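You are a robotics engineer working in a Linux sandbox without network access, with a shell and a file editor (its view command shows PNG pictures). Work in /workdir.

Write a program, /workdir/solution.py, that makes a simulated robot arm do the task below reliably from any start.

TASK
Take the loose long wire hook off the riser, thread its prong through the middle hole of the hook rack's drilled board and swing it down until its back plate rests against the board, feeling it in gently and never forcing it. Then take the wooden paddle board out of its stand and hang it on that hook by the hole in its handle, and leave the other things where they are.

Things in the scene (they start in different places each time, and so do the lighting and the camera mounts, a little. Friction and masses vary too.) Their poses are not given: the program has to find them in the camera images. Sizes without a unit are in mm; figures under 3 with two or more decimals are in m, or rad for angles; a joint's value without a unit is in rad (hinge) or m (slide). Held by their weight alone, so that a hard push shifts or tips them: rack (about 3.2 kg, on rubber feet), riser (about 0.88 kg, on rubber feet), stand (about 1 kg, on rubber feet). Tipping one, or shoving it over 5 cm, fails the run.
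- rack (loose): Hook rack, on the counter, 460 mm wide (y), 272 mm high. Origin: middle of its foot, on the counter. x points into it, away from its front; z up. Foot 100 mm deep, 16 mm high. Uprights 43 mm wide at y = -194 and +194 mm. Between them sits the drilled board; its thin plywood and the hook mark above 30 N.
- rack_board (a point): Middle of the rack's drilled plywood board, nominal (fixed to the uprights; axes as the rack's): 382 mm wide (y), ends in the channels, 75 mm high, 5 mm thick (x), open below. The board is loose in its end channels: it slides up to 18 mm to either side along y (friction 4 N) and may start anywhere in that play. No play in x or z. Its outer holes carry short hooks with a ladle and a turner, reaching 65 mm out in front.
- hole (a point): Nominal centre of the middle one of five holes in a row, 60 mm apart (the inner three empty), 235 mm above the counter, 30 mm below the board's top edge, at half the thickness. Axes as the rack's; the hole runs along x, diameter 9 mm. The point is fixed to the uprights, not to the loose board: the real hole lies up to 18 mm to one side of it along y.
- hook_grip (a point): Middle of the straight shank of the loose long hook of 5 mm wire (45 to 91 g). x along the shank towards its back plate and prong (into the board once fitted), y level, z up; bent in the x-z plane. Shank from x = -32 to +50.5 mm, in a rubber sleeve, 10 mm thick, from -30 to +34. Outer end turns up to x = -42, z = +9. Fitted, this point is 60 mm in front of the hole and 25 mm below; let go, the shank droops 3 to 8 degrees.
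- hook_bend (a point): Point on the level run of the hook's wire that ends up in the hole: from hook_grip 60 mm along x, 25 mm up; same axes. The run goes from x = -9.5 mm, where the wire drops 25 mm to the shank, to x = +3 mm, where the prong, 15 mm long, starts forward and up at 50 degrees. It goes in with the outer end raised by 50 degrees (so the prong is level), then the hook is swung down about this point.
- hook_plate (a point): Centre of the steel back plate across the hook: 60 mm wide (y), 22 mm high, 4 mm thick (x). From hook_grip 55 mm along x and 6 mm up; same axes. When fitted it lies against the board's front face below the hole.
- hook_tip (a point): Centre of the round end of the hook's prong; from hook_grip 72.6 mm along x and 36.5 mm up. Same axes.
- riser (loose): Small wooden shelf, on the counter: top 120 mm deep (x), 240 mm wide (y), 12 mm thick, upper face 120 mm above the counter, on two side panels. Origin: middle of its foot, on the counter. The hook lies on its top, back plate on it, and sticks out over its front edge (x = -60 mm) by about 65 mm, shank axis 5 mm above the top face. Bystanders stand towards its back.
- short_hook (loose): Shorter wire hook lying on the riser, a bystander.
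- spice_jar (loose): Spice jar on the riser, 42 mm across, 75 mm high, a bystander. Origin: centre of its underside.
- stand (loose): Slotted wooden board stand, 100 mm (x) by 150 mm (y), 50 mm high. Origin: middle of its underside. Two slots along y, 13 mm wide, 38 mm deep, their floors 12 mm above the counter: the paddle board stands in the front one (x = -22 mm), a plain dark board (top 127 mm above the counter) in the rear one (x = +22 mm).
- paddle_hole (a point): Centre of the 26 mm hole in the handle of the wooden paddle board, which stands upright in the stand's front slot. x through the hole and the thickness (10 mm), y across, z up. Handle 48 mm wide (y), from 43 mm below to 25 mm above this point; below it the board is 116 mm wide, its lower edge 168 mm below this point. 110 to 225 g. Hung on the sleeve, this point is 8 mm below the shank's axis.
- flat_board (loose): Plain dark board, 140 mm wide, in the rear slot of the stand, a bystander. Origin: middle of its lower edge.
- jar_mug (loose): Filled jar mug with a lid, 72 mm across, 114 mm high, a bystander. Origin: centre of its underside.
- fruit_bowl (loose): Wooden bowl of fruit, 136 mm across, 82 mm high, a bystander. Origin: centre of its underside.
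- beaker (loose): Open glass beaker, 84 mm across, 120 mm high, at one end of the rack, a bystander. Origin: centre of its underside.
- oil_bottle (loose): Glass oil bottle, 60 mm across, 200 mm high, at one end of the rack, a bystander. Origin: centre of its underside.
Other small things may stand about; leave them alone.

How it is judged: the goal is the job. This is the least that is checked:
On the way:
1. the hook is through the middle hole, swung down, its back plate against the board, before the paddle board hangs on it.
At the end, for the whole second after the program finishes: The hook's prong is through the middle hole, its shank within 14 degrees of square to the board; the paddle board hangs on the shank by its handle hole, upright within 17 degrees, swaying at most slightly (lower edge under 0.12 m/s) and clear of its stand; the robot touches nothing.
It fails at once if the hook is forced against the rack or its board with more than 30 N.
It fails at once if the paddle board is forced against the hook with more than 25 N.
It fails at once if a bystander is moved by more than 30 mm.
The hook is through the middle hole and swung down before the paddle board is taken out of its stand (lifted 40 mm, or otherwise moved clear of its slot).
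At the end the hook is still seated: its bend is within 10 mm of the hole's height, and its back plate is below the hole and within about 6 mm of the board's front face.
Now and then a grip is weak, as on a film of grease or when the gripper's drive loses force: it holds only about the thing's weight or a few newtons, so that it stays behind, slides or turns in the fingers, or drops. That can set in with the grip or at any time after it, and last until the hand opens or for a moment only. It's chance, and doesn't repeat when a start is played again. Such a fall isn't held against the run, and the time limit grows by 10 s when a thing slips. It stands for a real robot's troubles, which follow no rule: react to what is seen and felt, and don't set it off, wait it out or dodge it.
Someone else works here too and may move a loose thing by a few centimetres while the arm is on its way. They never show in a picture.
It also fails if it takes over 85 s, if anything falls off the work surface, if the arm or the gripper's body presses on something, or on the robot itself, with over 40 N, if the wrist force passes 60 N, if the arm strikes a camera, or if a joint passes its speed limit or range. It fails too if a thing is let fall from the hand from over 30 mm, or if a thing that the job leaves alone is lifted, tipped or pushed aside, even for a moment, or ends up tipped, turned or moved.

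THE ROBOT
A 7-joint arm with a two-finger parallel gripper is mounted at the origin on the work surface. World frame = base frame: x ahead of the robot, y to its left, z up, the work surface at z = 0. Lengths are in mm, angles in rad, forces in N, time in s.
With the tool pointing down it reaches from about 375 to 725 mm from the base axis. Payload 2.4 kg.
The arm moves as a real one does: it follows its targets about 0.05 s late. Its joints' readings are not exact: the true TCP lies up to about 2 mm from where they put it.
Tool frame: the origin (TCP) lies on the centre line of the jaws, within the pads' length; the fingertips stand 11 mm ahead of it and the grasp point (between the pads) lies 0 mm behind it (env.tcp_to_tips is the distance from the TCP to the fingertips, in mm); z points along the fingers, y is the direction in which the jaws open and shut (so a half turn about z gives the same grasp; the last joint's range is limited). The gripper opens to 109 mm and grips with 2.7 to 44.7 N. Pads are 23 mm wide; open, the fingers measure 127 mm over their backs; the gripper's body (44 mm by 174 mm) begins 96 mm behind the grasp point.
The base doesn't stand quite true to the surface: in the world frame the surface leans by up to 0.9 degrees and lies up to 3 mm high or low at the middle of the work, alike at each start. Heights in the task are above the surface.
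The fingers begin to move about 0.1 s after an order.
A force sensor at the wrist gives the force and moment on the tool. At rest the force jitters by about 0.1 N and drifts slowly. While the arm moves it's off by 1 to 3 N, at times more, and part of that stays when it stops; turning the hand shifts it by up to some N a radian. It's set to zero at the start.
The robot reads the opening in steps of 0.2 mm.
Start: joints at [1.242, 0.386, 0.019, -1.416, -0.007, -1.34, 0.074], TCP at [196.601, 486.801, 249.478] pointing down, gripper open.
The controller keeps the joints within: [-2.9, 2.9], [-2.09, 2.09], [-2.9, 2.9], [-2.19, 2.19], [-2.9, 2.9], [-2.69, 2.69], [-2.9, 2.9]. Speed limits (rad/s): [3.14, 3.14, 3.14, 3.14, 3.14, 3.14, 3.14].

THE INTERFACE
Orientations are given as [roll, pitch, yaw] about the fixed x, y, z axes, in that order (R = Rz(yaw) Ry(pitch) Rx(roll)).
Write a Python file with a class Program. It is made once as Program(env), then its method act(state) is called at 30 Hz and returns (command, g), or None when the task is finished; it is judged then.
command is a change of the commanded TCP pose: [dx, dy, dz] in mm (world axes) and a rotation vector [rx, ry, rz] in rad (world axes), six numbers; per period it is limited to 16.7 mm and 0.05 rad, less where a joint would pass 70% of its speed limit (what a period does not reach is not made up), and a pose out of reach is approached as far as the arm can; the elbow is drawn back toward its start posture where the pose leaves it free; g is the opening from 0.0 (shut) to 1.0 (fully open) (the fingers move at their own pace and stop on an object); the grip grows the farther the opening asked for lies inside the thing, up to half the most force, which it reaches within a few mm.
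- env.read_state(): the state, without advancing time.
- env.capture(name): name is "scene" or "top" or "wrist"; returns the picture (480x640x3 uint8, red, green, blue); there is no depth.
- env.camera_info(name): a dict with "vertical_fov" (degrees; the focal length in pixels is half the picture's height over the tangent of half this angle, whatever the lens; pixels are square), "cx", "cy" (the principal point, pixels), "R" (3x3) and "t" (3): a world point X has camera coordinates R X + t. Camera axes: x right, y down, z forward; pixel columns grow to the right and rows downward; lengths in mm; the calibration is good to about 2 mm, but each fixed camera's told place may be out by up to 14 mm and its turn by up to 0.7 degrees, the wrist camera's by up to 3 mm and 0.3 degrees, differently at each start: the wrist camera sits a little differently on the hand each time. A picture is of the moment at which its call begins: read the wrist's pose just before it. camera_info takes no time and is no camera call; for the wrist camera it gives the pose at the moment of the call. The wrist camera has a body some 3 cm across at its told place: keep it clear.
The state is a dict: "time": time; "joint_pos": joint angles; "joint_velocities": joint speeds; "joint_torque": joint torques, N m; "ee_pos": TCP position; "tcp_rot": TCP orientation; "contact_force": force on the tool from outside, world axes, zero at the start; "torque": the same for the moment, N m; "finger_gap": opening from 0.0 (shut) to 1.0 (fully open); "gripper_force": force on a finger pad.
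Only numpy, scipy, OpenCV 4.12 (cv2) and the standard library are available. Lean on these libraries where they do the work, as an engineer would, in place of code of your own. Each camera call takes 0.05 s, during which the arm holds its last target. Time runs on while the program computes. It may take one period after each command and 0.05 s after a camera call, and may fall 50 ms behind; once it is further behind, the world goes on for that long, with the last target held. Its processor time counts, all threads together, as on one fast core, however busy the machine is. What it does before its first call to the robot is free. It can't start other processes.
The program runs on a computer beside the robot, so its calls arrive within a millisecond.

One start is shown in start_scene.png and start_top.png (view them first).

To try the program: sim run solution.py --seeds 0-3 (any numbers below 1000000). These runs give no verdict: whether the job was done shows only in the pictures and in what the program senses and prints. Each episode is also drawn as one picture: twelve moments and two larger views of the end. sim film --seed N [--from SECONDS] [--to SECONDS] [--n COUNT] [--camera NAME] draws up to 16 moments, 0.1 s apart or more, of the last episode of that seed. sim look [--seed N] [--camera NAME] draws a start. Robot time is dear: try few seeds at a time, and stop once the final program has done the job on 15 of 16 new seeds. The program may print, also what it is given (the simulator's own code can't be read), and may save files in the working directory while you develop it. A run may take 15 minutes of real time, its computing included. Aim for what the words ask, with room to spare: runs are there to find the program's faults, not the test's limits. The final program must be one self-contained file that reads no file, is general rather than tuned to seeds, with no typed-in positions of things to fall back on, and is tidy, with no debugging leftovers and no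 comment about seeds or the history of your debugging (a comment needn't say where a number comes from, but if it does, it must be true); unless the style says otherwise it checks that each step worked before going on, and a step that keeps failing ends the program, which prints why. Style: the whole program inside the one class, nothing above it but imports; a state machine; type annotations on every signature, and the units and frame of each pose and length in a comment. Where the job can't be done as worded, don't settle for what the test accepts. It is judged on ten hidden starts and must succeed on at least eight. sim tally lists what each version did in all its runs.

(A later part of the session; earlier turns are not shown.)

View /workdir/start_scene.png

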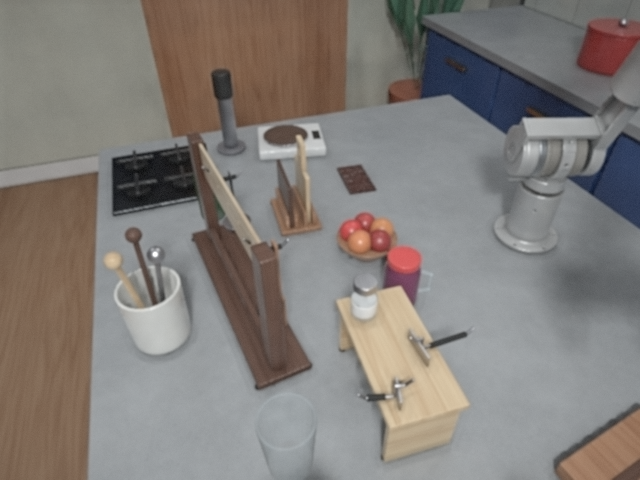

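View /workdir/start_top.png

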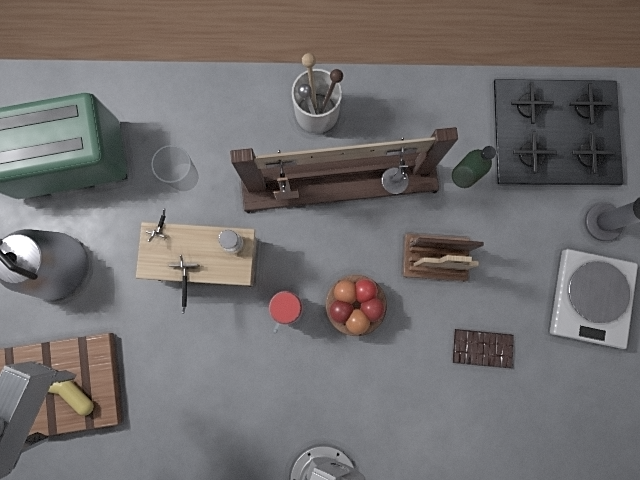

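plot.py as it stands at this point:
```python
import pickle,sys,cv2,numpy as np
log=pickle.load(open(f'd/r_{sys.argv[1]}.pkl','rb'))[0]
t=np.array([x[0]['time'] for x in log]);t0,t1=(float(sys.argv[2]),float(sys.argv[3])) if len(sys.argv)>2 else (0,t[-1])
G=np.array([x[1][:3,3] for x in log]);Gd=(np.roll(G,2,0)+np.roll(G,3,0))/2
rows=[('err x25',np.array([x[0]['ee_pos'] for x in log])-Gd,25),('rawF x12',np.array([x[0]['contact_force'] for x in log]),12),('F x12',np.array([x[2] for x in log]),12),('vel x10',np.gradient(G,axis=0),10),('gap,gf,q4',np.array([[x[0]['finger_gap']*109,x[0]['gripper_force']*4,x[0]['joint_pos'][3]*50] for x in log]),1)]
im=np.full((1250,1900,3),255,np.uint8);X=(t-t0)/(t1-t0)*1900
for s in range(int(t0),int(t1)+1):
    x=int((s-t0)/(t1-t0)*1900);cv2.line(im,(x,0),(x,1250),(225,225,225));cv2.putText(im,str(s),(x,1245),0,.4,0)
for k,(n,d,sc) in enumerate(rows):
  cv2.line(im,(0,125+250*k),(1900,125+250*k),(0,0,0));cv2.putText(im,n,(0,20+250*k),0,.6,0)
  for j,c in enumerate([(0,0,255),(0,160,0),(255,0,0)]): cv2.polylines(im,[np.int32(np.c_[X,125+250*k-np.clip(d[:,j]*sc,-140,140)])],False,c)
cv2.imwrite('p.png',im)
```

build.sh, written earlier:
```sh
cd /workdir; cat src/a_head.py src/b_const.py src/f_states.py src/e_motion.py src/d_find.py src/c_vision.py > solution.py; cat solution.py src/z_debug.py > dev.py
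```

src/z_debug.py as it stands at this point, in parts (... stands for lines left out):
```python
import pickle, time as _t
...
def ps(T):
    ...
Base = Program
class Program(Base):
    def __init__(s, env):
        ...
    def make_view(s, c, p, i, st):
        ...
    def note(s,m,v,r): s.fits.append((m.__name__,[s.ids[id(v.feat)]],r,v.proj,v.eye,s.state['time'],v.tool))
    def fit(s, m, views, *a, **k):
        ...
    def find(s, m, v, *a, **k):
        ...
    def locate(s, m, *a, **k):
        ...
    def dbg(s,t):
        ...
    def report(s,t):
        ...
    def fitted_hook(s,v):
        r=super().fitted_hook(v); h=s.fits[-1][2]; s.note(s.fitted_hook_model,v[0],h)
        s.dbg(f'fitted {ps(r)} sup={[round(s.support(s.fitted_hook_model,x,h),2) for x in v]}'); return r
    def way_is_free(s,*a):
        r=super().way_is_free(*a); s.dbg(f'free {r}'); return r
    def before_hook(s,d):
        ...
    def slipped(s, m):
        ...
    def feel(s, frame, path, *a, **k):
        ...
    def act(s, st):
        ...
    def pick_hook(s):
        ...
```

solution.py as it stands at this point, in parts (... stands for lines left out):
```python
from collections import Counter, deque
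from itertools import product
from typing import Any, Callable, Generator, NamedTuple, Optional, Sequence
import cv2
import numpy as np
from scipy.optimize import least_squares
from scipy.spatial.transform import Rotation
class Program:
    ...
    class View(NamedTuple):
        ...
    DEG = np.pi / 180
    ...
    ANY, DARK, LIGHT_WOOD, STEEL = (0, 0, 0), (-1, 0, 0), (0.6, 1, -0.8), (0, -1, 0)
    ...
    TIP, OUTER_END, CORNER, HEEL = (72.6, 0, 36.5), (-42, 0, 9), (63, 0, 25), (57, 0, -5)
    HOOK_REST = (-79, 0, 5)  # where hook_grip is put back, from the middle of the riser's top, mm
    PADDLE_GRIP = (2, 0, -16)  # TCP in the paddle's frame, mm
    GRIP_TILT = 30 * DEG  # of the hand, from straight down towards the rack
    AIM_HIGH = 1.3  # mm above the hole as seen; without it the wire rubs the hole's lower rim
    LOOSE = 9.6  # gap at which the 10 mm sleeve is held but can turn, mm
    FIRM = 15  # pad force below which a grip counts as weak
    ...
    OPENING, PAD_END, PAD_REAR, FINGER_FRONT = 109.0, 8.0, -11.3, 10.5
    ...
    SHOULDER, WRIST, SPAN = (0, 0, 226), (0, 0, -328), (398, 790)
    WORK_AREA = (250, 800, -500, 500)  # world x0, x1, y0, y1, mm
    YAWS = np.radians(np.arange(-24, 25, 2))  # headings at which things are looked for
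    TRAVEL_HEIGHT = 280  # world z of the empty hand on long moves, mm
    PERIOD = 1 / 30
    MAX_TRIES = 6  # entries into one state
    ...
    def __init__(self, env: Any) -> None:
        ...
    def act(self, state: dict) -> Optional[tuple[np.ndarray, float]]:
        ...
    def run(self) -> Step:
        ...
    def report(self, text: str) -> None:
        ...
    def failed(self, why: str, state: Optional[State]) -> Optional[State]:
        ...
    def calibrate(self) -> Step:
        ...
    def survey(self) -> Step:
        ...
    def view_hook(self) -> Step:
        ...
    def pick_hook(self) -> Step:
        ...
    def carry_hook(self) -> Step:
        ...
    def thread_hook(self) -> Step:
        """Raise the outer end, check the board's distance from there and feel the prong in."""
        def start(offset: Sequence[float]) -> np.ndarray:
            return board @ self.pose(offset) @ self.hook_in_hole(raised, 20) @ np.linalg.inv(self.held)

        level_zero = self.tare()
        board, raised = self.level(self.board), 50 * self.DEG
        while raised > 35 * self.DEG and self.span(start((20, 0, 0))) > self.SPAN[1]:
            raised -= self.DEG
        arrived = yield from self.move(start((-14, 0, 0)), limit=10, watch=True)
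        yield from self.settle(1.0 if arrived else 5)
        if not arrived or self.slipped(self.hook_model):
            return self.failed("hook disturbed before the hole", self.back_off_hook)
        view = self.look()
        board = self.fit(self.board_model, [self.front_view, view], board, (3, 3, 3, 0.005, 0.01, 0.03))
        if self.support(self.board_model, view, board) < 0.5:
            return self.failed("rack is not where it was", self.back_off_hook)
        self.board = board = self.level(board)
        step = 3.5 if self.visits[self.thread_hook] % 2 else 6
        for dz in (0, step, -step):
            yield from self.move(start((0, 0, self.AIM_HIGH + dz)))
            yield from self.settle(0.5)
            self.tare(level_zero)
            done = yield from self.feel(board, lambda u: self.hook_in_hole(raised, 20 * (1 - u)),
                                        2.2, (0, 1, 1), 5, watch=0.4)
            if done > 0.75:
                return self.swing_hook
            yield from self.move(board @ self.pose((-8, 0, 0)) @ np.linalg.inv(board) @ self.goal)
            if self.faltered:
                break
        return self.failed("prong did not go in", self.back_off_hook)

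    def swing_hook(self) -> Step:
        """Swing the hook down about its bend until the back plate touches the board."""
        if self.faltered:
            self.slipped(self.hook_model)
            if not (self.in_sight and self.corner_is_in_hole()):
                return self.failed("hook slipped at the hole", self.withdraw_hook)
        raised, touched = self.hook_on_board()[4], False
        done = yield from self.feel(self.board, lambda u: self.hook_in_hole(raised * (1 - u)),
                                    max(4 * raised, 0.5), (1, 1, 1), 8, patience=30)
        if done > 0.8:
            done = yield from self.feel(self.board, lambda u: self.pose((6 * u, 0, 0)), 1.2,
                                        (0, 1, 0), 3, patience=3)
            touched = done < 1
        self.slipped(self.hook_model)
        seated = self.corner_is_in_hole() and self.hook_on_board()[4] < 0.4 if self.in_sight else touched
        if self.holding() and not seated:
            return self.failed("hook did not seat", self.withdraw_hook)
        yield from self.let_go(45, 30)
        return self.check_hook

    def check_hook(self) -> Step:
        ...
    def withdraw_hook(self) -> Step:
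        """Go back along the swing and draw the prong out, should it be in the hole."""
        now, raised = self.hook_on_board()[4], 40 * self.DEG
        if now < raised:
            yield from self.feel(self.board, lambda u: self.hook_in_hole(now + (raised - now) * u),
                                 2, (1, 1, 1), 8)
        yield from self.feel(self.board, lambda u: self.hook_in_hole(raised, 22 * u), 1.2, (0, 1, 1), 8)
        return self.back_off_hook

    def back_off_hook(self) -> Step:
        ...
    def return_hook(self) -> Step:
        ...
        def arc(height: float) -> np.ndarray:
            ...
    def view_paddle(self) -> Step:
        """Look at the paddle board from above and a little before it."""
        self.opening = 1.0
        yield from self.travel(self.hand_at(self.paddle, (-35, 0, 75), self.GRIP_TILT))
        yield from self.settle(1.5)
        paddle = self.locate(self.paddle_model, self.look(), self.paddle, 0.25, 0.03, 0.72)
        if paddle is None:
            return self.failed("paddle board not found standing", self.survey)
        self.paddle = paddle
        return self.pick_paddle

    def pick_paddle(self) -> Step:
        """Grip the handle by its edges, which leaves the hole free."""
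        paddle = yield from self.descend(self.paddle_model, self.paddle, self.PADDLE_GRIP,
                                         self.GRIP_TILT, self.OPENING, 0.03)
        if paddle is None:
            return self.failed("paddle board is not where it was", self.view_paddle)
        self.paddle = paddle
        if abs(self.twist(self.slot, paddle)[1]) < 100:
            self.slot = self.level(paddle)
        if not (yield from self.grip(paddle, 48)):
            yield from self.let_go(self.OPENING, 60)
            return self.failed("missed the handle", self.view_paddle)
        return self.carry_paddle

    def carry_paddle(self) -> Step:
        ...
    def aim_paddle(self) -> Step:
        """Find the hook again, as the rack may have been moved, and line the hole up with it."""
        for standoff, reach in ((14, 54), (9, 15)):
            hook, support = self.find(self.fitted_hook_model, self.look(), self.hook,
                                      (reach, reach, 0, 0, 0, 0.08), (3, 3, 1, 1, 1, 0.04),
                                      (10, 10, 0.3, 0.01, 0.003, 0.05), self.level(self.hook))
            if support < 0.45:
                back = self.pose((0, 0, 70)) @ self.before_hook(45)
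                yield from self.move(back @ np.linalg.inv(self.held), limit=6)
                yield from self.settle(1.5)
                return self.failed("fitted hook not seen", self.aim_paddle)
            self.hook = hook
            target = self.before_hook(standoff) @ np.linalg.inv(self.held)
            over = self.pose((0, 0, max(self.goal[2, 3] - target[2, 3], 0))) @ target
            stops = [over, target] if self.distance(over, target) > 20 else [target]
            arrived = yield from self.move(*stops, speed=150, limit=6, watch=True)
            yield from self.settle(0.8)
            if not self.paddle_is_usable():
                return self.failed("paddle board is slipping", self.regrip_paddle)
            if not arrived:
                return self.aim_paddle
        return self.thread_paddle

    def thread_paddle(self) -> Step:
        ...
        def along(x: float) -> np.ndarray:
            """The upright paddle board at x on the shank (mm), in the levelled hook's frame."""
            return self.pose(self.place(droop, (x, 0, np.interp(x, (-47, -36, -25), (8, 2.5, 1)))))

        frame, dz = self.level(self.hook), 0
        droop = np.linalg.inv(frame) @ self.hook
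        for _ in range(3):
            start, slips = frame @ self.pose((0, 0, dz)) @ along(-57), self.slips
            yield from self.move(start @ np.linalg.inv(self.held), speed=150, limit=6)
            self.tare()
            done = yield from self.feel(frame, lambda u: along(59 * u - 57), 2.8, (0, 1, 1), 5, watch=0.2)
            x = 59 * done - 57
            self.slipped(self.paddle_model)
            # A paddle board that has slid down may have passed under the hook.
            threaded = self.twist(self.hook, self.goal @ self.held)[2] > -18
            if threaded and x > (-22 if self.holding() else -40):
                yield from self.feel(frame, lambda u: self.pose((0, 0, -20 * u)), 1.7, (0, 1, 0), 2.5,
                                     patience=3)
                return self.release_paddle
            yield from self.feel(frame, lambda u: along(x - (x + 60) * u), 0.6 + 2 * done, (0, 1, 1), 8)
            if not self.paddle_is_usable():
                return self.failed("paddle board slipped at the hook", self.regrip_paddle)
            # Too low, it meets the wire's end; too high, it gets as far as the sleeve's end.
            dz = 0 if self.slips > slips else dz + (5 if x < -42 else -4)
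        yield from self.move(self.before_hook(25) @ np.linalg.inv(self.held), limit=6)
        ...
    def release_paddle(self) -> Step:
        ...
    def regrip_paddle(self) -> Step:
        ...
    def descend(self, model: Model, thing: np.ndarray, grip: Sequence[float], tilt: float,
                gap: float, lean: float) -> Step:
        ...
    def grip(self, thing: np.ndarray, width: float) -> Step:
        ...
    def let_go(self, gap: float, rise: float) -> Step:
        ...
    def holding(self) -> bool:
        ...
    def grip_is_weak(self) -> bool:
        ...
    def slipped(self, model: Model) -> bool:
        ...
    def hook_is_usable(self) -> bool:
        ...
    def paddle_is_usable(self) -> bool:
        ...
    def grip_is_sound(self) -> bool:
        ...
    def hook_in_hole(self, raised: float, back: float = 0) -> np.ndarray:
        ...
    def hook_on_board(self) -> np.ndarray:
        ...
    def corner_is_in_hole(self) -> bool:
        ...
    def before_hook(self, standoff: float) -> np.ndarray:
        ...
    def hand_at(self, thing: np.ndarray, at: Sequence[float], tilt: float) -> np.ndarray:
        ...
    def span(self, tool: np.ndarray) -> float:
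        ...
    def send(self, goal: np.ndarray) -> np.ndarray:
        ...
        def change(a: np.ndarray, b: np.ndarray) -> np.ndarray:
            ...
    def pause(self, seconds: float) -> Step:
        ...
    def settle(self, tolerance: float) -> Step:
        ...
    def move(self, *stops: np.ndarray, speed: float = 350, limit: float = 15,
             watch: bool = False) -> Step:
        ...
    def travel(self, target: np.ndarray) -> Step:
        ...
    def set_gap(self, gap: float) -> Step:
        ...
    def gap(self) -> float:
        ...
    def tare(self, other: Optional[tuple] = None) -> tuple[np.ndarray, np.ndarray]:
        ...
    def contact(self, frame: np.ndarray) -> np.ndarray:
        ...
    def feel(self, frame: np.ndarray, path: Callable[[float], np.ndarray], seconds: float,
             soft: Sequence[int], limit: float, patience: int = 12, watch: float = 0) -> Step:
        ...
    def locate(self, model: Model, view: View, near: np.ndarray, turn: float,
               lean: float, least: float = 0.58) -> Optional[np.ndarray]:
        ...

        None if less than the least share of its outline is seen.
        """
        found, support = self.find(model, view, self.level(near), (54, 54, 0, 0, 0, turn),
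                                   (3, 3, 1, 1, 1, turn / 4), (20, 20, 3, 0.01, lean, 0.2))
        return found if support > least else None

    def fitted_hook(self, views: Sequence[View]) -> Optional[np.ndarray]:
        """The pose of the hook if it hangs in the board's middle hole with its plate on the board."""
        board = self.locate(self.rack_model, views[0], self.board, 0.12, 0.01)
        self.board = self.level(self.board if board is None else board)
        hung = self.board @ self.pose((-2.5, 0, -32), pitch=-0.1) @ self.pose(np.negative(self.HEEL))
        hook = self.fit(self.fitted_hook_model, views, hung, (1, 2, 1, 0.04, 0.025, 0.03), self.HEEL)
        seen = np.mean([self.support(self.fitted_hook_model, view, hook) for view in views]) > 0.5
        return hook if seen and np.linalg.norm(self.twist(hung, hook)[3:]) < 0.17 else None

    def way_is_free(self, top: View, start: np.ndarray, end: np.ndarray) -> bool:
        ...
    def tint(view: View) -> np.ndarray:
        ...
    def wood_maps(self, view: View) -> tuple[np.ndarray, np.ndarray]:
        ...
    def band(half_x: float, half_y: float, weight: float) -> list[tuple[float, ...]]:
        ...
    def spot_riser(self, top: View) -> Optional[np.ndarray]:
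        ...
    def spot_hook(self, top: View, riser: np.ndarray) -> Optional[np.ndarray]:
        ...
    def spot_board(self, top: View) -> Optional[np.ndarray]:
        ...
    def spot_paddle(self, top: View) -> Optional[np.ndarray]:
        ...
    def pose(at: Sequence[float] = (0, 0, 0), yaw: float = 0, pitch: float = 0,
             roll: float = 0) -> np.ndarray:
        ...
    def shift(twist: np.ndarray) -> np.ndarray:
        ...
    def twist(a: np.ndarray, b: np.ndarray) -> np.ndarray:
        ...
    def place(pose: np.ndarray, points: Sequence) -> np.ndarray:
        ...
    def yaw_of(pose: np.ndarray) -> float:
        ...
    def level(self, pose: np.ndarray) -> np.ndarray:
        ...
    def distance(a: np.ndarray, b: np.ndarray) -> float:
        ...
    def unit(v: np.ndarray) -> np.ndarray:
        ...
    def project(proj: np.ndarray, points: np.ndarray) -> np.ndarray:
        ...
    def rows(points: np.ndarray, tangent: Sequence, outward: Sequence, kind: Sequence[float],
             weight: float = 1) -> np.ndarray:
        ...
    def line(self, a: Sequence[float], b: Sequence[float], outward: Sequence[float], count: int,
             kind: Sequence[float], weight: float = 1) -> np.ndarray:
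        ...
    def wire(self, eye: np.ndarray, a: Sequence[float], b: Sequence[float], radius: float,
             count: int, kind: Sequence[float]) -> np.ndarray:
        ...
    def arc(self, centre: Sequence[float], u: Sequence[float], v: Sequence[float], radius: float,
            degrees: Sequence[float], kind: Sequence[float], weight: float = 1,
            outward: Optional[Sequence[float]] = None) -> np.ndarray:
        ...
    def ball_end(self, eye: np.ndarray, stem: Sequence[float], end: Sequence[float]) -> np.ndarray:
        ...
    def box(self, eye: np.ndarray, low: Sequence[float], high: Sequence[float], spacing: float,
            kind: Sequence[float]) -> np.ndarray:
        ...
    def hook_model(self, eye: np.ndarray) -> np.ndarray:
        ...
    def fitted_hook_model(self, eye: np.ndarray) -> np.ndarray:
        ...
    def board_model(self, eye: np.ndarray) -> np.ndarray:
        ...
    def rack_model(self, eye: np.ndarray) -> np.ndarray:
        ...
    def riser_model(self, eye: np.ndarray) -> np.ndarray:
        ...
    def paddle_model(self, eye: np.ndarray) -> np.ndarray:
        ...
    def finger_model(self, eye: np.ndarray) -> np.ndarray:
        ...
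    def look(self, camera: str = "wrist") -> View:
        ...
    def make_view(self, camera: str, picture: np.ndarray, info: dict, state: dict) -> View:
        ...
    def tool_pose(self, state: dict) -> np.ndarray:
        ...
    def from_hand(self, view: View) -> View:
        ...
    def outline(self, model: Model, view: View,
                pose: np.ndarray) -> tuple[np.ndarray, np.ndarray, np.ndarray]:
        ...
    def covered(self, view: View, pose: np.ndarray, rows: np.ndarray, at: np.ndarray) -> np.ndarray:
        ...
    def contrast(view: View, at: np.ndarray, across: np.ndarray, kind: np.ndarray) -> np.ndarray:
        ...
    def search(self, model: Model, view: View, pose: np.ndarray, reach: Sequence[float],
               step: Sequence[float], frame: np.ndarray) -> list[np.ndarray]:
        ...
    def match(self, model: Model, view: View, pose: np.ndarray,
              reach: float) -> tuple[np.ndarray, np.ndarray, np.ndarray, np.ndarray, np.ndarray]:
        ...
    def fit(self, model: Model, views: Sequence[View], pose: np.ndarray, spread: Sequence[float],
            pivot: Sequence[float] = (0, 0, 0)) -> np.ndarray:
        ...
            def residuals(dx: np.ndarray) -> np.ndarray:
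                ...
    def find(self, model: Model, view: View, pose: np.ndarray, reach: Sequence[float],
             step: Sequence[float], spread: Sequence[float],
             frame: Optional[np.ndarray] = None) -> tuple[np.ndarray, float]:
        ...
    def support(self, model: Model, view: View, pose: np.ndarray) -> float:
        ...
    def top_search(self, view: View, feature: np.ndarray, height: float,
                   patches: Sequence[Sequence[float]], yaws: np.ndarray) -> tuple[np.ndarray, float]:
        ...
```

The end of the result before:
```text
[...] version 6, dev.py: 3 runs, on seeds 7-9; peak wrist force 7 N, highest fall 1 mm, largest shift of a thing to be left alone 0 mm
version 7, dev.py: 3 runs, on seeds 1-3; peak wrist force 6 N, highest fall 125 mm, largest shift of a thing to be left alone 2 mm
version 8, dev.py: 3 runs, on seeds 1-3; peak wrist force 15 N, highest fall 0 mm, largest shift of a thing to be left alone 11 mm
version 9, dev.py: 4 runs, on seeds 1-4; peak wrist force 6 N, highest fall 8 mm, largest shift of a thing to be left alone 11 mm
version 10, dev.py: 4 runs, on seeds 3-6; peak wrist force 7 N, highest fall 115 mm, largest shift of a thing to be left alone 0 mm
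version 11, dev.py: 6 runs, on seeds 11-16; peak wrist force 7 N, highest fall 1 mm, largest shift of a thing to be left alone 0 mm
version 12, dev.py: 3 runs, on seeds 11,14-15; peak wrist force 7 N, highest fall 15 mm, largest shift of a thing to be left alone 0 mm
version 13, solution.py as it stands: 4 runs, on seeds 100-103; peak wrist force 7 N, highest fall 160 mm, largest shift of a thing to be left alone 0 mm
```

```bash
cd /workdir && sim run dev.py --seeds 102-103 | cut -c1-220; ls -t d/l_* | head -2 | while read f; do echo $f; head -22 $f; done
```

```text
seed 102: ran (41.45 s, 1.67 s of it while the program computed)
  peaks (forces smoothed over 0.04 s; joint_speed as a share of its limit): {'wrist_N': 2.24, 'joint_speed': 0.47}; upsets: ['rack was moved 26 mm at 16.4 s']
  printed:
    key 129660 None
     24.0 s: hook not seen in the middle hole; next: check_hook
     26.4 s: hook not seen in the middle hole; next: survey
     33.4 s: hook not found on the riser; next: survey
     40.0 s: hook not found on the riser; next: survey
     40.0 s: what is needed next is nowhere to be picked up; giving up
    feel 1.00/1.3N/(-0.0,0.0) 1.00/3.3N/(0.0,0.4) 1.00/0.9N/(0.0,0.0) weak at []
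seed 103: ran (43.12 s, 1.77 s of it while the program computed)
  peaks (forces smoothed over 0.04 s; joint_speed as a share of its limit): {'wrist_N': 7.02, 'joint_speed': 0.64}; upsets: ['rack was moved 18 mm at 15.7 s']
  printed:
    key 273943 None
     25.1 s: hook not seen in the middle hole; next: check_hook
     27.4 s: hook not seen in the middle hole; next: survey
     34.8 s: hook not found on the riser; next: survey
     41.7 s: hook not found on the riser; next: survey
     41.7 s: what is needed next is nowhere to be picked up; giving up
    feel 0.86/7.5N/(0.1,0.7) 1.00/7.2N/(-0.1,-0.2) 0.42/4.0N/(0.0,0.0) weak at []
seed 102 drawn, picture: /workdir/pics/film_55_102.png
seed 103 drawn, picture: /workdir/pics/film_55_103.png
2 run
d/l_273943.txt
  4.0 hook_model [402.3 256.9 122.7   0.1   0.1  -3. ] sup=0.90
  4.0 riser_model [484.1 270.3 117.2  -0.    0.4   2.9] sup=0.84
  4.9 hook_model [402.6 256.6 123.8  -0.3   0.2  -3.3] sup=0.88
  6.0 hook_model [402.9 256.4 124.1  -0.2   0.1  -3.3] sup=0.89
  7.2 held [  6.1   0.2 -10.  180.  -29.    0.2] slip=False sup=0.97/0.95 gap=8.9 gf=22.4
 10.2 held [  6.1   0.2  -9.9 179.8 -28.8   0.1] slip=False sup=0.87/0.88 gap=8.9 gf=22.4
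 10.2 rack_model [656.   -8.1 232.6   0.2   0.5   4.4] sup=0.78
 13.0 held [   6.2    0.1   -9.9 -179.1  -28.7   -0.1] slip=False sup=0.80/0.67 gap=8.9 gf=22.4
 17.1 feel done=0.86 give=[0.   0.15 0.7 ] peak=7.5 F=[-7.06 -0.07  1.24] frame=[655.4  -8.  233.1   4.5]
 20.7 feel done=1.00 give=[-4.38 -0.1  -0.19] peak=7.2 F=[-0.38  0.1   0.04] frame=[655.4  -8.  233.1   4.5]
 21.4 feel done=0.42 give=[-0.    0.01  0.  ] peak=4.0 F=[-4.43  0.08  0.32] frame=[655.4  -8.  233.1   4.5]
 21.4 held [   6.6   -0.    -9.9 -179.6  -28.7    0. ] slip=False sup=0.75/0.61 gap=8.9 gf=22.3
 25.1 rack_model [668.1 -20.9 234.3   0.2  -0.9   4.5] sup=0.76
 25.1 fitted None sup=[0.21, 0.17]
 25.1 ** hook not seen in the middle hole; next: check_hook
 27.4 rack_model [668.  -21.2 234.7   0.3  -0.8   4.6] sup=0.76
 27.4 fitted None sup=[0.24, 0.27]
 27.4 ** hook not seen in the middle hole; next: survey
 34.8 hook_model None sup=0.34
 34.8 ** hook not found on the riser; next: survey
 41.7 hook_model None sup=0.35
 41.7 ** hook not found on the riser; next: survey
d/l_129660.txt
  3.8 hook_model [394.9 281.  122.3  -0.2  -0.2   3.3] sup=0.90
  3.8 riser_model [479.3 258.8 116.9  -0.4   0.4   8. ] sup=0.86
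  4.7 hook_model [395.4 280.6 123.2  -0.3  -0.2   3.2] sup=0.93
  6.2 hook_model [395.6 280.6 124.1  -0.1  -0.3   3.3] sup=0.92
  7.4 held [  8.5  -0.1  -9.2 179.2 -28.8   0.4] slip=False sup=0.89/0.92 gap=8.9 gf=22.4
  9.9 held [  8.3   0.1  -9.  179.5 -28.7   0.2] slip=False sup=0.91/0.89 gap=8.9 gf=22.4
  9.9 rack_model [651.6  14.7 232.9  -0.1   0.1  -3.4] sup=0.86
 12.1 held [   8.7   -0.    -8.8 -179.1  -28.6   -0.1] slip=False sup=0.81/0.87 gap=8.9 gf=22.4
 15.8 feel done=1.00 give=[-0. -0.  0.] peak=1.3 F=[-0.03 -0.01  0.3 ] frame=[651.5  14.6 233.   -2.9]
 19.3 feel done=1.00 give=[0.   0.02 0.45] peak=3.3 F=[-0.17  0.03 -0.13] frame=[651.5  14.6 233.   -2.9]
 20.5 feel done=1.00 give=[-0.  0.  0.] peak=0.9 F=[-0.22  0.05 -0.11] frame=[651.5  14.6 233.   -2.9]
 20.5 held [   8.3    0.1   -8.8 -179.4  -28.7    0.3] slip=False sup=0.76/0.76 gap=8.9 gf=22.4
 24.0 rack_model [675.8   7.  233.4  -0.4   0.5  -3.4] sup=0.83
 24.0 fitted None sup=[0.24, 0.37]
 24.0 ** hook not seen in the middle hole; next: check_hook
 26.4 rack_model [675.7   7.  233.5  -0.2   0.7  -3.2] sup=0.82
 26.4 fitted None sup=[0.4, 0.37]
 26.4 ** hook not seen in the middle hole; next: survey
 33.4 hook_model None sup=0.35
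 33.4 ** hook not found on the riser; next: survey
 40.0 hook_model None sup=0.35
 40.0 ** hook not found on the riser; next: survey
```

```bash
cd /workdir && sim film --seed 102 --from 13.2 --to 17.7 --n 16 --camera wrist; sim film --seed 103 --from 14 --to 18.5 --n 16 --camera wrist; python3 plot.py 129660 10 21; cp p.png p1.png; python3 plot.py 273943 10 22
```

```text
picture: /workdir/pics/part_5_102.png
picture: /workdir/pics/part_6_103.png
```

View /workdir/pics/part_5_102.png

View /workdir/pics/part_6_103.png

View /workdir/p.png

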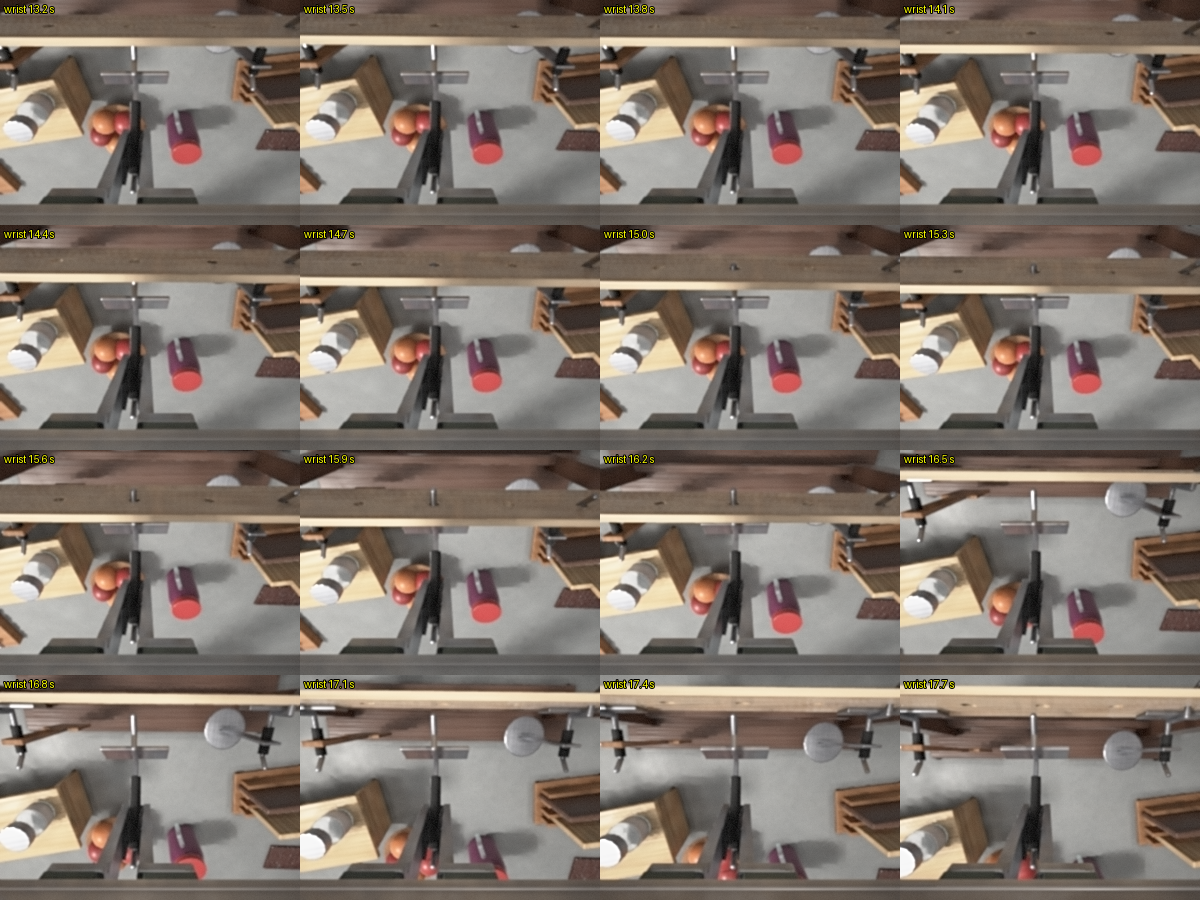

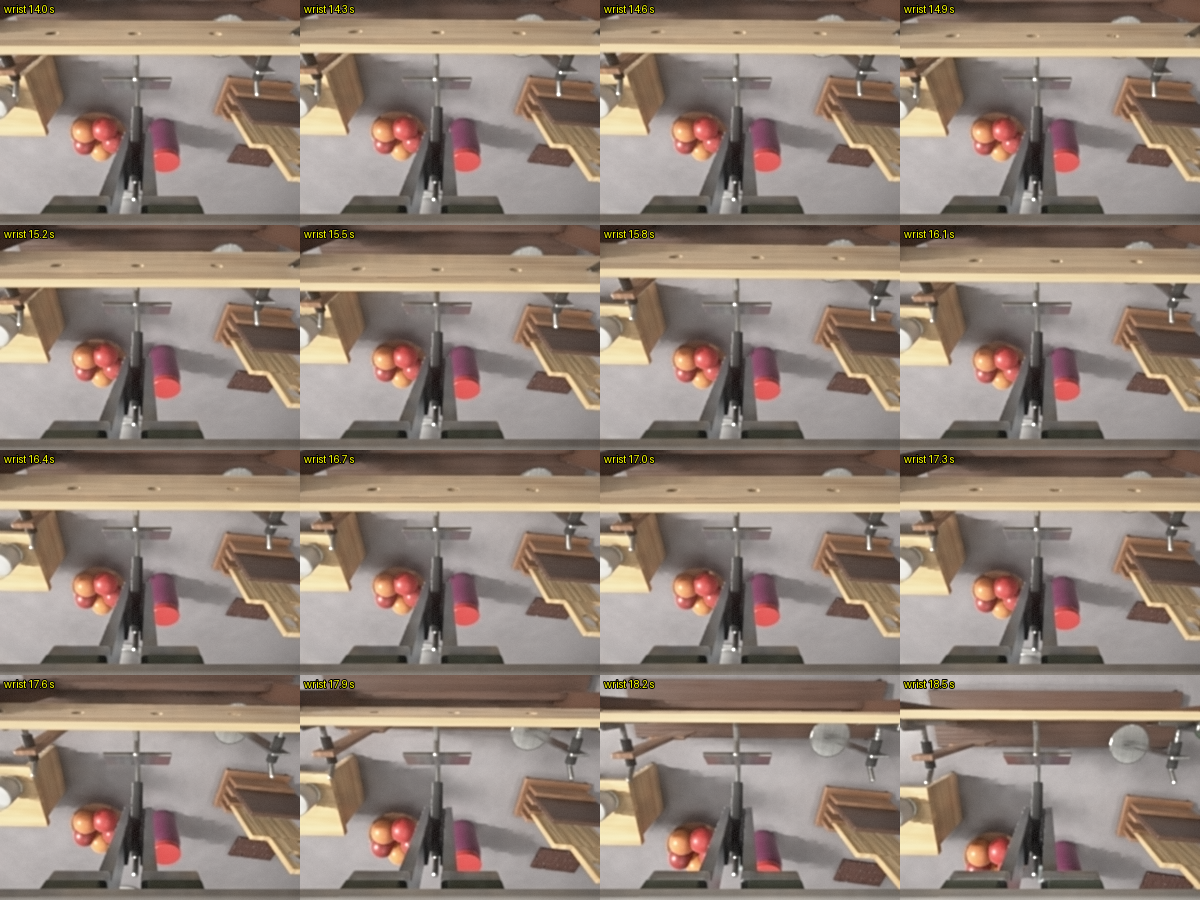

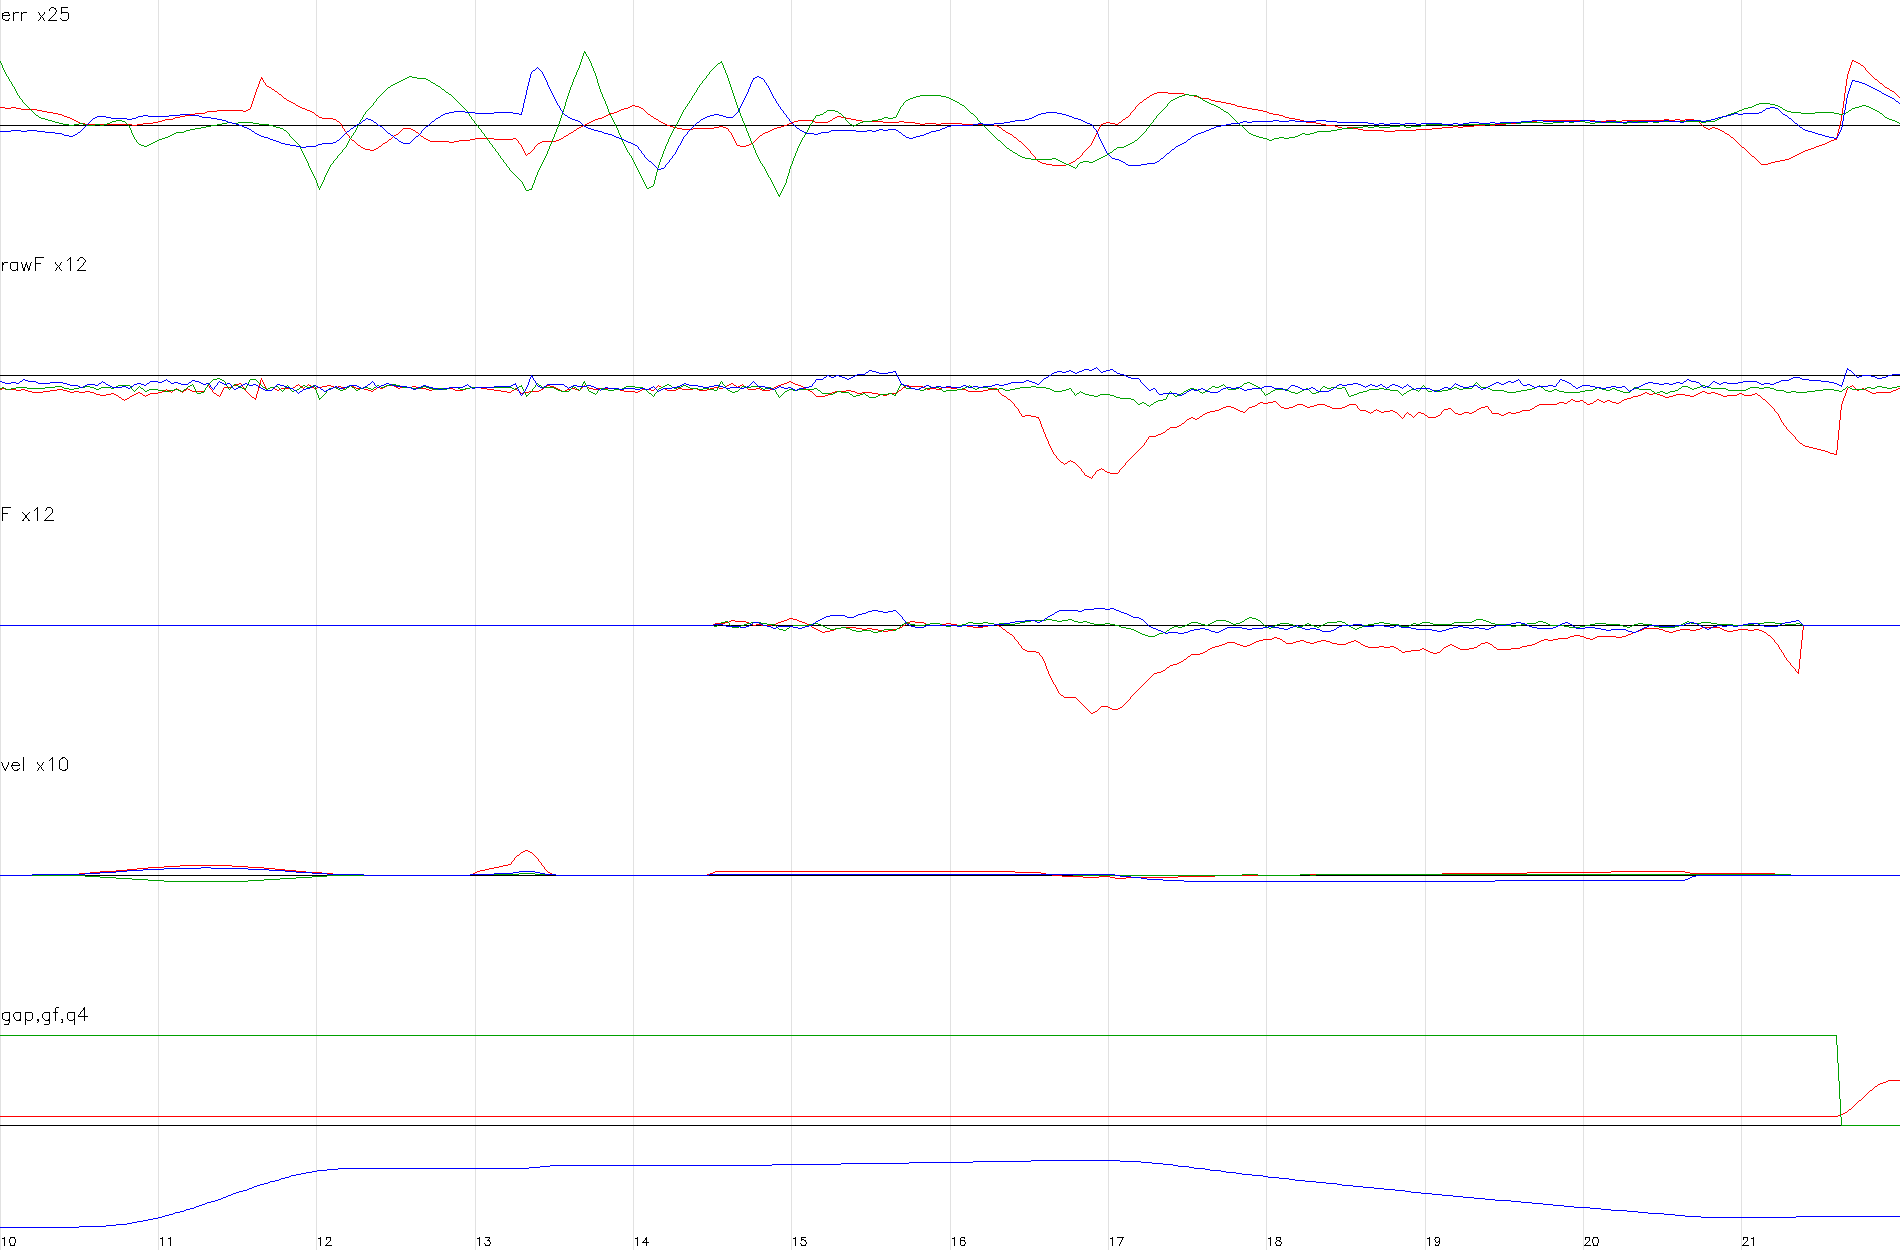

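```bash
cd /workdir && cat > chk.py <<'EOF'
import pickle,glob,numpy as np,re,time,os
from solution import Program
from scipy.spatial.transform import Rotation
np.set_printoptions(precision=1,suppress=True,linewidth=200)
P=Program.__new__(Program)
for f in sorted(glob.glob('d/r_*.pkl'),key=os.path.getmtime)[-14:]:
    log,pics,fits,P.eye_error=pickle.load(open(f,'rb'))
    try: L=open(f.replace('r_','l_').replace('pkl','txt')).read().split('\n')
    except: continue
    out=f
    # picture right after the swing
    B=[x for x in fits if x[0]=='board_model']
    if not B: continue
    b=P.level(B[-1][2]); tb=B[-1][5]
    H=[x for x in fits if x[0]=='hook_model' and x[5]>tb+5]
    if H:
        v=P.make_view(*pics[H[0][1][0]]); t=time.time()
        r,s=P.find(P.rack_model,v,b,(54,54,0,0,0,.12),(3,3,1,1,1,.03),(20,20,3,.01,.01,.2))
        held=[x for x in H if x[1]==H[0][1]][-1][2]
        out+=f' swing: t={H[0][5]:.1f} sup={s:.2f} d={P.twist(b,r)[:3]} corner={P.twist(P.level(r),v.tool@held@P.pose(P.CORNER))[:3]} {time.time()-t:.2f}s'
    F=[x for x in fits if x[0]=='fitted_hook_model']
    Q=[x for x in fits if x[0]=='paddle_model' and F and x[5]>F[-1][5]+2.5 and np.allclose(x[6],np.eye(4))]
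    if Q:
        v=P.make_view(*pics[Q[-1][1][0]]); h=F[-1][2]
        def S(h): return P.support(P.fitted_hook_model,v,P.fit(P.fitted_hook_model,[v],h,(1,1,.3,.01,.003,.01)))
        out+=f' | hook sup {S(h):.2f} shifted '+' '.join(f'{S(h@P.pose(d)):.2f}' for d in [(15,0,0),(-15,0,0),(25,0,0),(-25,0,0),(0,15,0),(12,-12,0)])
    print(out)
EOF
python3 chk.py
```

```text
d/r_348040.pkl swing: t=20.9 sup=0.76 d=[0.2 0.4 1.5] corner=[ 4.8 -0.  -6.1] 0.09s
d/r_142427.pkl swing: t=21.0 sup=0.75 d=[0.  0.1 0.7] corner=[ 8.9 -0.9 -0.2] 0.08s
d/r_193409.pkl swing: t=22.5 sup=0.73 d=[0.1 0.2 0.8] corner=[2.6 0.2 1.1] 0.09s
d/r_113089.pkl swing: t=20.9 sup=0.64 d=[0.2 0.4 1.3] corner=[2.6 1.3 0.7] 0.08s
d/r_79661.pkl swing: t=21.1 sup=0.66 d=[-0.7 -0.6  1.5] corner=[ 2.9  0.3 -1.4] 0.08s | hook sup 0.83 shifted 0.47 0.42 0.48 0.32 0.19 0.12
d/r_256561.pkl swing: t=22.0 sup=0.61 d=[-0.5  0.1  2.5] corner=[ 3.4  0.6 -1.1] 0.08s
d/r_63813.pkl swing: t=19.7 sup=0.61 d=[0.5 0.5 1.7] corner=[ 2.9 -0.   0.1] 0.09s
d/r_257082.pkl swing: t=21.0 sup=0.64 d=[0.5 0.8 0.5] corner=[2.  0.1 1.4] 0.08s
d/r_46923.pkl swing: t=20.8 sup=0.64 d=[0.5 0.1 0.2] corner=[2.2 0.4 0.7] 0.09s | hook sup 0.62 shifted 0.28 0.29 0.31 0.28 0.22 0.14
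d/r_254012.pkl swing: t=37.8 sup=0.60 d=[-0.3  1.4  1.8] corner=[ 3.1 -1.2 -0.6] 0.08s | hook sup 0.83 shifted 0.28 0.34 0.34 0.39 0.20 0.16
d/r_197686.pkl swing: t=39.0 sup=0.61 d=[0.8 0.3 0.3] corner=[ 2.2 -0.2  1.4] 0.08s | hook sup 0.79 shifted 0.28 0.24 0.18 0.37 0.22 0.18
d/r_129660.pkl swing: t=20.5 sup=0.72 d=[24.4 -6.2  1.1] corner=[-15.7   4.9  -0.3] 0.08s
d/r_273943.pkl swing: t=21.4 sup=0.66 d=[ 11.7 -14.4   1.9] corner=[-13.9  15.4  -0.8] 0.08s
```

```bash
cd /workdir && cat > t.py <<'EOF'
import glob
files={f:open(f).read() for f in glob.glob('src/*.py')}
def R(a,b):
    hits=[f for f in files if a in files[f]]
    assert len(hits)==1 and files[hits[0]].count(a)==1,(a,hits)
    files[hits[0]]=files[hits[0]].replace(a,b)
R("""            if done > 0.75:
                return self.swing_hook
""","""            if not self.still_there(self.board_model, board, 0.45):
                return self.failed("rack has been moved", self.withdraw_hook)
            if done > 0.75:
                return self.swing_hook
""")
R('''        """Swing the hook down about its bend until the back plate touches the board."""
''','''        """Swing the hook down about its bend until the back plate touches the board.

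        It is let go only if a fresh picture of the board shows it to be in the hole.
        """
''')
R("""        seated = self.corner_is_in_hole() and self.hook_on_board()[4] < 0.4 if self.in_sight else touched
        if self.holding() and not seated:
""","""        board = self.locate(self.rack_model, self.look(), self.board, 0.12, 0.01, 0.45)
        in_place = board is not None and self.distance(board, self.board) < 10
        x, _, _, _, raised, _ = self.hook_on_board()
        seated = self.corner_is_in_hole() and x > -5 and raised < 0.4 if self.in_sight else touched
        if self.holding() and not in_place:
            self.board = self.board if board is None else self.level(board)
            return self.failed("rack has been moved", self.withdraw_hook)
        if self.holding() and not seated:
""")
R("""        now, raised = self.hook_on_board()[4], 40 * self.DEG
        if now < raised:
""","""        x, _, _, _, now, _ = self.hook_on_board()
        if x < -11:
            return self.back_off_hook
        raised = max(now, 40 * self.DEG)
        if now < raised:
""")
R("""                yield from self.feel(frame, lambda u: self.pose((0, 0, -20 * u)), 1.7, (0, 1, 0), 2.5,
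                                     patience=3)
                return self.release_paddle
""","""                lowered = yield from self.feel(frame, lambda u: self.pose((0, 0, -20 * u)), 1.7,
                                               (0, 1, 0), 2.5, patience=3)
                borne = lowered < 1
                if self.still_there(self.fitted_hook_model, self.hook, 0.3 if borne else 0.55):
                    return self.release_paddle
                yield from self.feel(frame, lambda u: self.pose((0, 0, 20 * lowered * u)), 0.6, (0, 1, 0), 8)
                moved = True
            else:
                moved = not self.still_there(self.fitted_hook_model, self.hook, 0.4)
""")
R("""            # Too low, it meets""","""            if moved:
                break
            # Too low, it meets""")
R("""    def fitted_hook(self, views""","""    def still_there(self, model: Model, pose: np.ndarray, least: float) -> bool:
        \"\"\"Whether a fresh picture shows the least share of a thing's outline at its known pose.\"\"\"
        view = self.look()
        seen = self.fit(model, [view], pose, (1, 1, 0.3, 0.01, 0.003, 0.01))
        return self.support(model, view, seen) > least

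    def fitted_hook(self, views""")
R("""    def way_is_free(s,*a):""","""    def still_there(s,m,p,l):
        r=super().still_there(m,p,l); x=s.support(m,s.lv,s.fits[-1][2]); s.dbg(f'there {m.__name__} {x:.2f}'); s.summary.append(f'<{x:.2f}>'); return r
    def way_is_free(s,*a):""")
for f,s in files.items(): open(f,'w').write(s)
EOF
python3 t.py && sh build.sh && sim run dev.py --seeds 102-103 | cut -c1-260
```

```text
seed 102: ran (53.64 s, 0.88 s of it while the program computed)
  peaks (forces smoothed over 0.04 s; joint_speed as a share of its limit): {'wrist_N': 6.66, 'joint_speed': 0.66}; upsets: ['rack was moved 26 mm at 17.0 s']
  printed:
    key 129660 None
     21.1 s: rack has been moved; next: withdraw_hook
     35.7 s: hook fitted
     52.2 s: done: the paddle board hangs on the hook
    feel 1.00/0.5N/(-0.0,-0.0) <0.75> 1.00/2.7N/(-0.0,0.3) 1.00/0.4N/(0.0,0.0) 1.00/0.8N/(0.0,0.0) <0.81> 1.00/2.1N/(0.0,0.1) 0.30/4.3N/(0.1,0.0) 1.00/0.7N/(-0.0,-0.0) 0.41/2.8N/(0.0,0.0) <0.74> weak at []
seed 103: ran (52.47 s, 0.87 s of it while the program computed)
  peaks (forces smoothed over 0.04 s; joint_speed as a share of its limit): {'wrist_N': 7.04, 'joint_speed': 0.64}; upsets: ['rack was moved 18 mm at 15.7 s']
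  printed:
    key 273943 None
     17.0 s: rack has been moved; next: withdraw_hook
     34.4 s: hook fitted
     51.0 s: done: the paddle board hangs on the hook
    feel 0.86/7.4N/(0.0,0.7) <0.21> 1.00/7.2N/(-0.1,0.0) 1.00/0.8N/(-0.0,-0.0) <1.00> 1.00/3.0N/(-0.0,0.4) 0.19/2.9N/(-0.0,0.0) 1.00/0.6N/(-0.0,-0.0) 0.43/2.9N/(-0.0,0.0) <0.75> weak at []
seed 102 drawn, picture: /workdir/pics/film_57_102.png
seed 103 drawn, picture: /workdir/pics/film_57_103.png
2 run
```

```bash
cd /workdir && cat > t.py <<'EOF'
import glob
files={f:open(f).read() for f in glob.glob('src/*.py')}
def R(a,b):
    hits=[f for f in files if a in files[f]]
    assert len(hits)==1 and files[hits[0]].count(a)==1,(a,hits)
    files[hits[0]]=files[hits[0]].replace(a,b)
R("""        arrived = yield from self.move(start((-14, 0, 0)), limit=10, watch=True)
""","""        arrived = yield from self.move(start((-38, 0, 0)), limit=10, watch=True)
        if arrived:  # slowly, in case the rack has been moved nearer
            arrived = yield from self.move(start((-14, 0, 0)), speed=45, limit=5, watch=True)
""")
for f,s in files.items(): open(f,'w').write(s)
EOF
python3 t.py && sh build.sh && sim run dev.py --seeds 104-107 | cut -c1-260;  sed -n '/def thread_paddle/,/def release_paddle/p' solution.py
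```

```text
seed 104: ran (42.81 s, 0.88 s of it while the program computed)
  peaks (forces smoothed over 0.04 s; joint_speed as a share of its limit): {'wrist_N': 5.42, 'joint_speed': 0.57}
  printed:
    key 17663 None
     25.6 s: hook fitted
     41.5 s: done: the paddle board hangs on the hook
    feel 1.00/0.7N/(0.0,-0.0) <0.81> 1.00/2.9N/(0.1,0.3) 0.10/4.0N/(0.1,0.0) 1.00/0.5N/(-0.0,0.0) 0.44/2.8N/(0.0,-0.0) <0.86> weak at []
seed 105: ran (42.63 s, 0.76 s of it while the program computed)
  peaks (forces smoothed over 0.04 s; joint_speed as a share of its limit): {'wrist_N': 5.41, 'joint_speed': 0.53}
  printed:
    key 367035 None
     25.2 s: hook fitted
     41.3 s: done: the paddle board hangs on the hook
    feel 1.00/0.9N/(-0.0,-0.0) <0.82> 1.00/2.3N/(0.0,0.2) 0.12/3.6N/(0.0,0.0) 1.00/0.5N/(-0.0,0.0) 0.36/2.6N/(-0.0,-0.0) <0.85> weak at []
seed 106: ran (43.35 s, 0.95 s of it while the program computed)
  peaks (forces smoothed over 0.04 s; joint_speed as a share of its limit): {'wrist_N': 4.48, 'joint_speed': 0.59}
  printed:
    key 265538 None
     25.1 s: hook fitted
     41.9 s: done: the paddle board hangs on the hook
    feel 1.00/0.7N/(-0.0,-0.0) <1.00> 1.00/1.8N/(-0.0,0.1) 0.20/2.8N/(-0.0,0.0) 1.00/0.6N/(0.0,-0.0) 0.61/2.8N/(0.0,0.0) <0.58> weak at []
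seed 107: ran (43.67 s, 0.83 s of it while the program computed)
  peaks (forces smoothed over 0.04 s; joint_speed as a share of its limit): {'wrist_N': 6.99, 'joint_speed': 0.64}
  printed:
    key 176253 None
     26.0 s: hook fitted
     42.3 s: done: the paddle board hangs on the hook
    feel 1.00/0.7N/(-0.0,0.0) <0.97> 1.00/1.1N/(-0.0,0.0) 0.37/4.0N/(-0.0,0.0) 1.00/0.7N/(-0.0,0.0) 0.33/2.7N/(0.0,-0.0) <0.82> weak at []
seed 104 drawn, picture: /workdir/pics/film_61_104.png
seed 105 drawn, picture: /workdir/pics/film_61_105.png
seed 106 drawn, picture: /workdir/pics/film_61_106.png
seed 107 drawn, picture: /workdir/pics/film_61_107.png
4 run
    def thread_paddle(self) -> Step:
        """Feel the hole over the hook's raised end, along the sleeve and down onto it."""
        def along(x: float) -> np.ndarray:
            """The upright paddle board at x on the shank (mm), in the levelled hook's frame."""
            return self.pose(self.place(droop, (x, 0, np.interp(x, (-47, -36, -25), (8, 2.5, 1)))))

        frame, dz = self.level(self.hook), 0
        droop = np.linalg.inv(frame) @ self.hook
        for _ in range(3):
            start, slips = frame @ self.pose((0, 0, dz)) @ along(-57), self.slips
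            yield from self.move(start @ np.linalg.inv(self.held), speed=150, limit=6)
            self.tare()
            done = yield from self.feel(frame, lambda u: along(59 * u - 57), 2.8, (0, 1, 1), 5, watch=0.2)
            x = 59 * done - 57
            self.slipped(self.paddle_model)
            # A paddle board that has slid down may have passed under the hook.
            threaded = self.twist(self.hook, self.goal @ self.held)[2] > -18
            if threaded and x > (-22 if self.holding() else -40):
                lowered = yield from self.feel(frame, lambda u: self.pose((0, 0, -20 * u)), 1.7,
                                               (0, 1, 0), 2.5, patience=3)
                borne = lowered < 1
                if self.still_there(self.fitted_hook_model, self.hook, 0.3 if borne else 0.55):
                    return self.release_paddle
                yield from self.feel(frame, lambda u: self.pose((0, 0, 20 * lowered * u)), 0.6, (0, 1, 0), 8)
                moved = True
            else:
                moved = not self.still_there(self.fitted_hook_model, self.hook, 0.4)
            yield from self.feel(frame, lambda u: along(x - (x + 60) * u), 0.6 + 2 * done, (0, 1, 1), 8)
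            if not self.paddle_is_usable():
                return self.failed("paddle board slipped at the hook", self.regrip_paddle)
            if moved:
                break
            # Too low, it meets the wire's end; too high, it gets as far as the sleeve's end.
            dz = 0 if self.slips > slips else dz + (5 if x < -42 else -4)
        yield from self.move(self.before_hook(25) @ np.linalg.inv(self.held), limit=6)
        yield from self.settle(1.5)
        return self.failed("hole did not go over the hook", self.aim_paddle)

    def release_paddle(self) -> Step:
```

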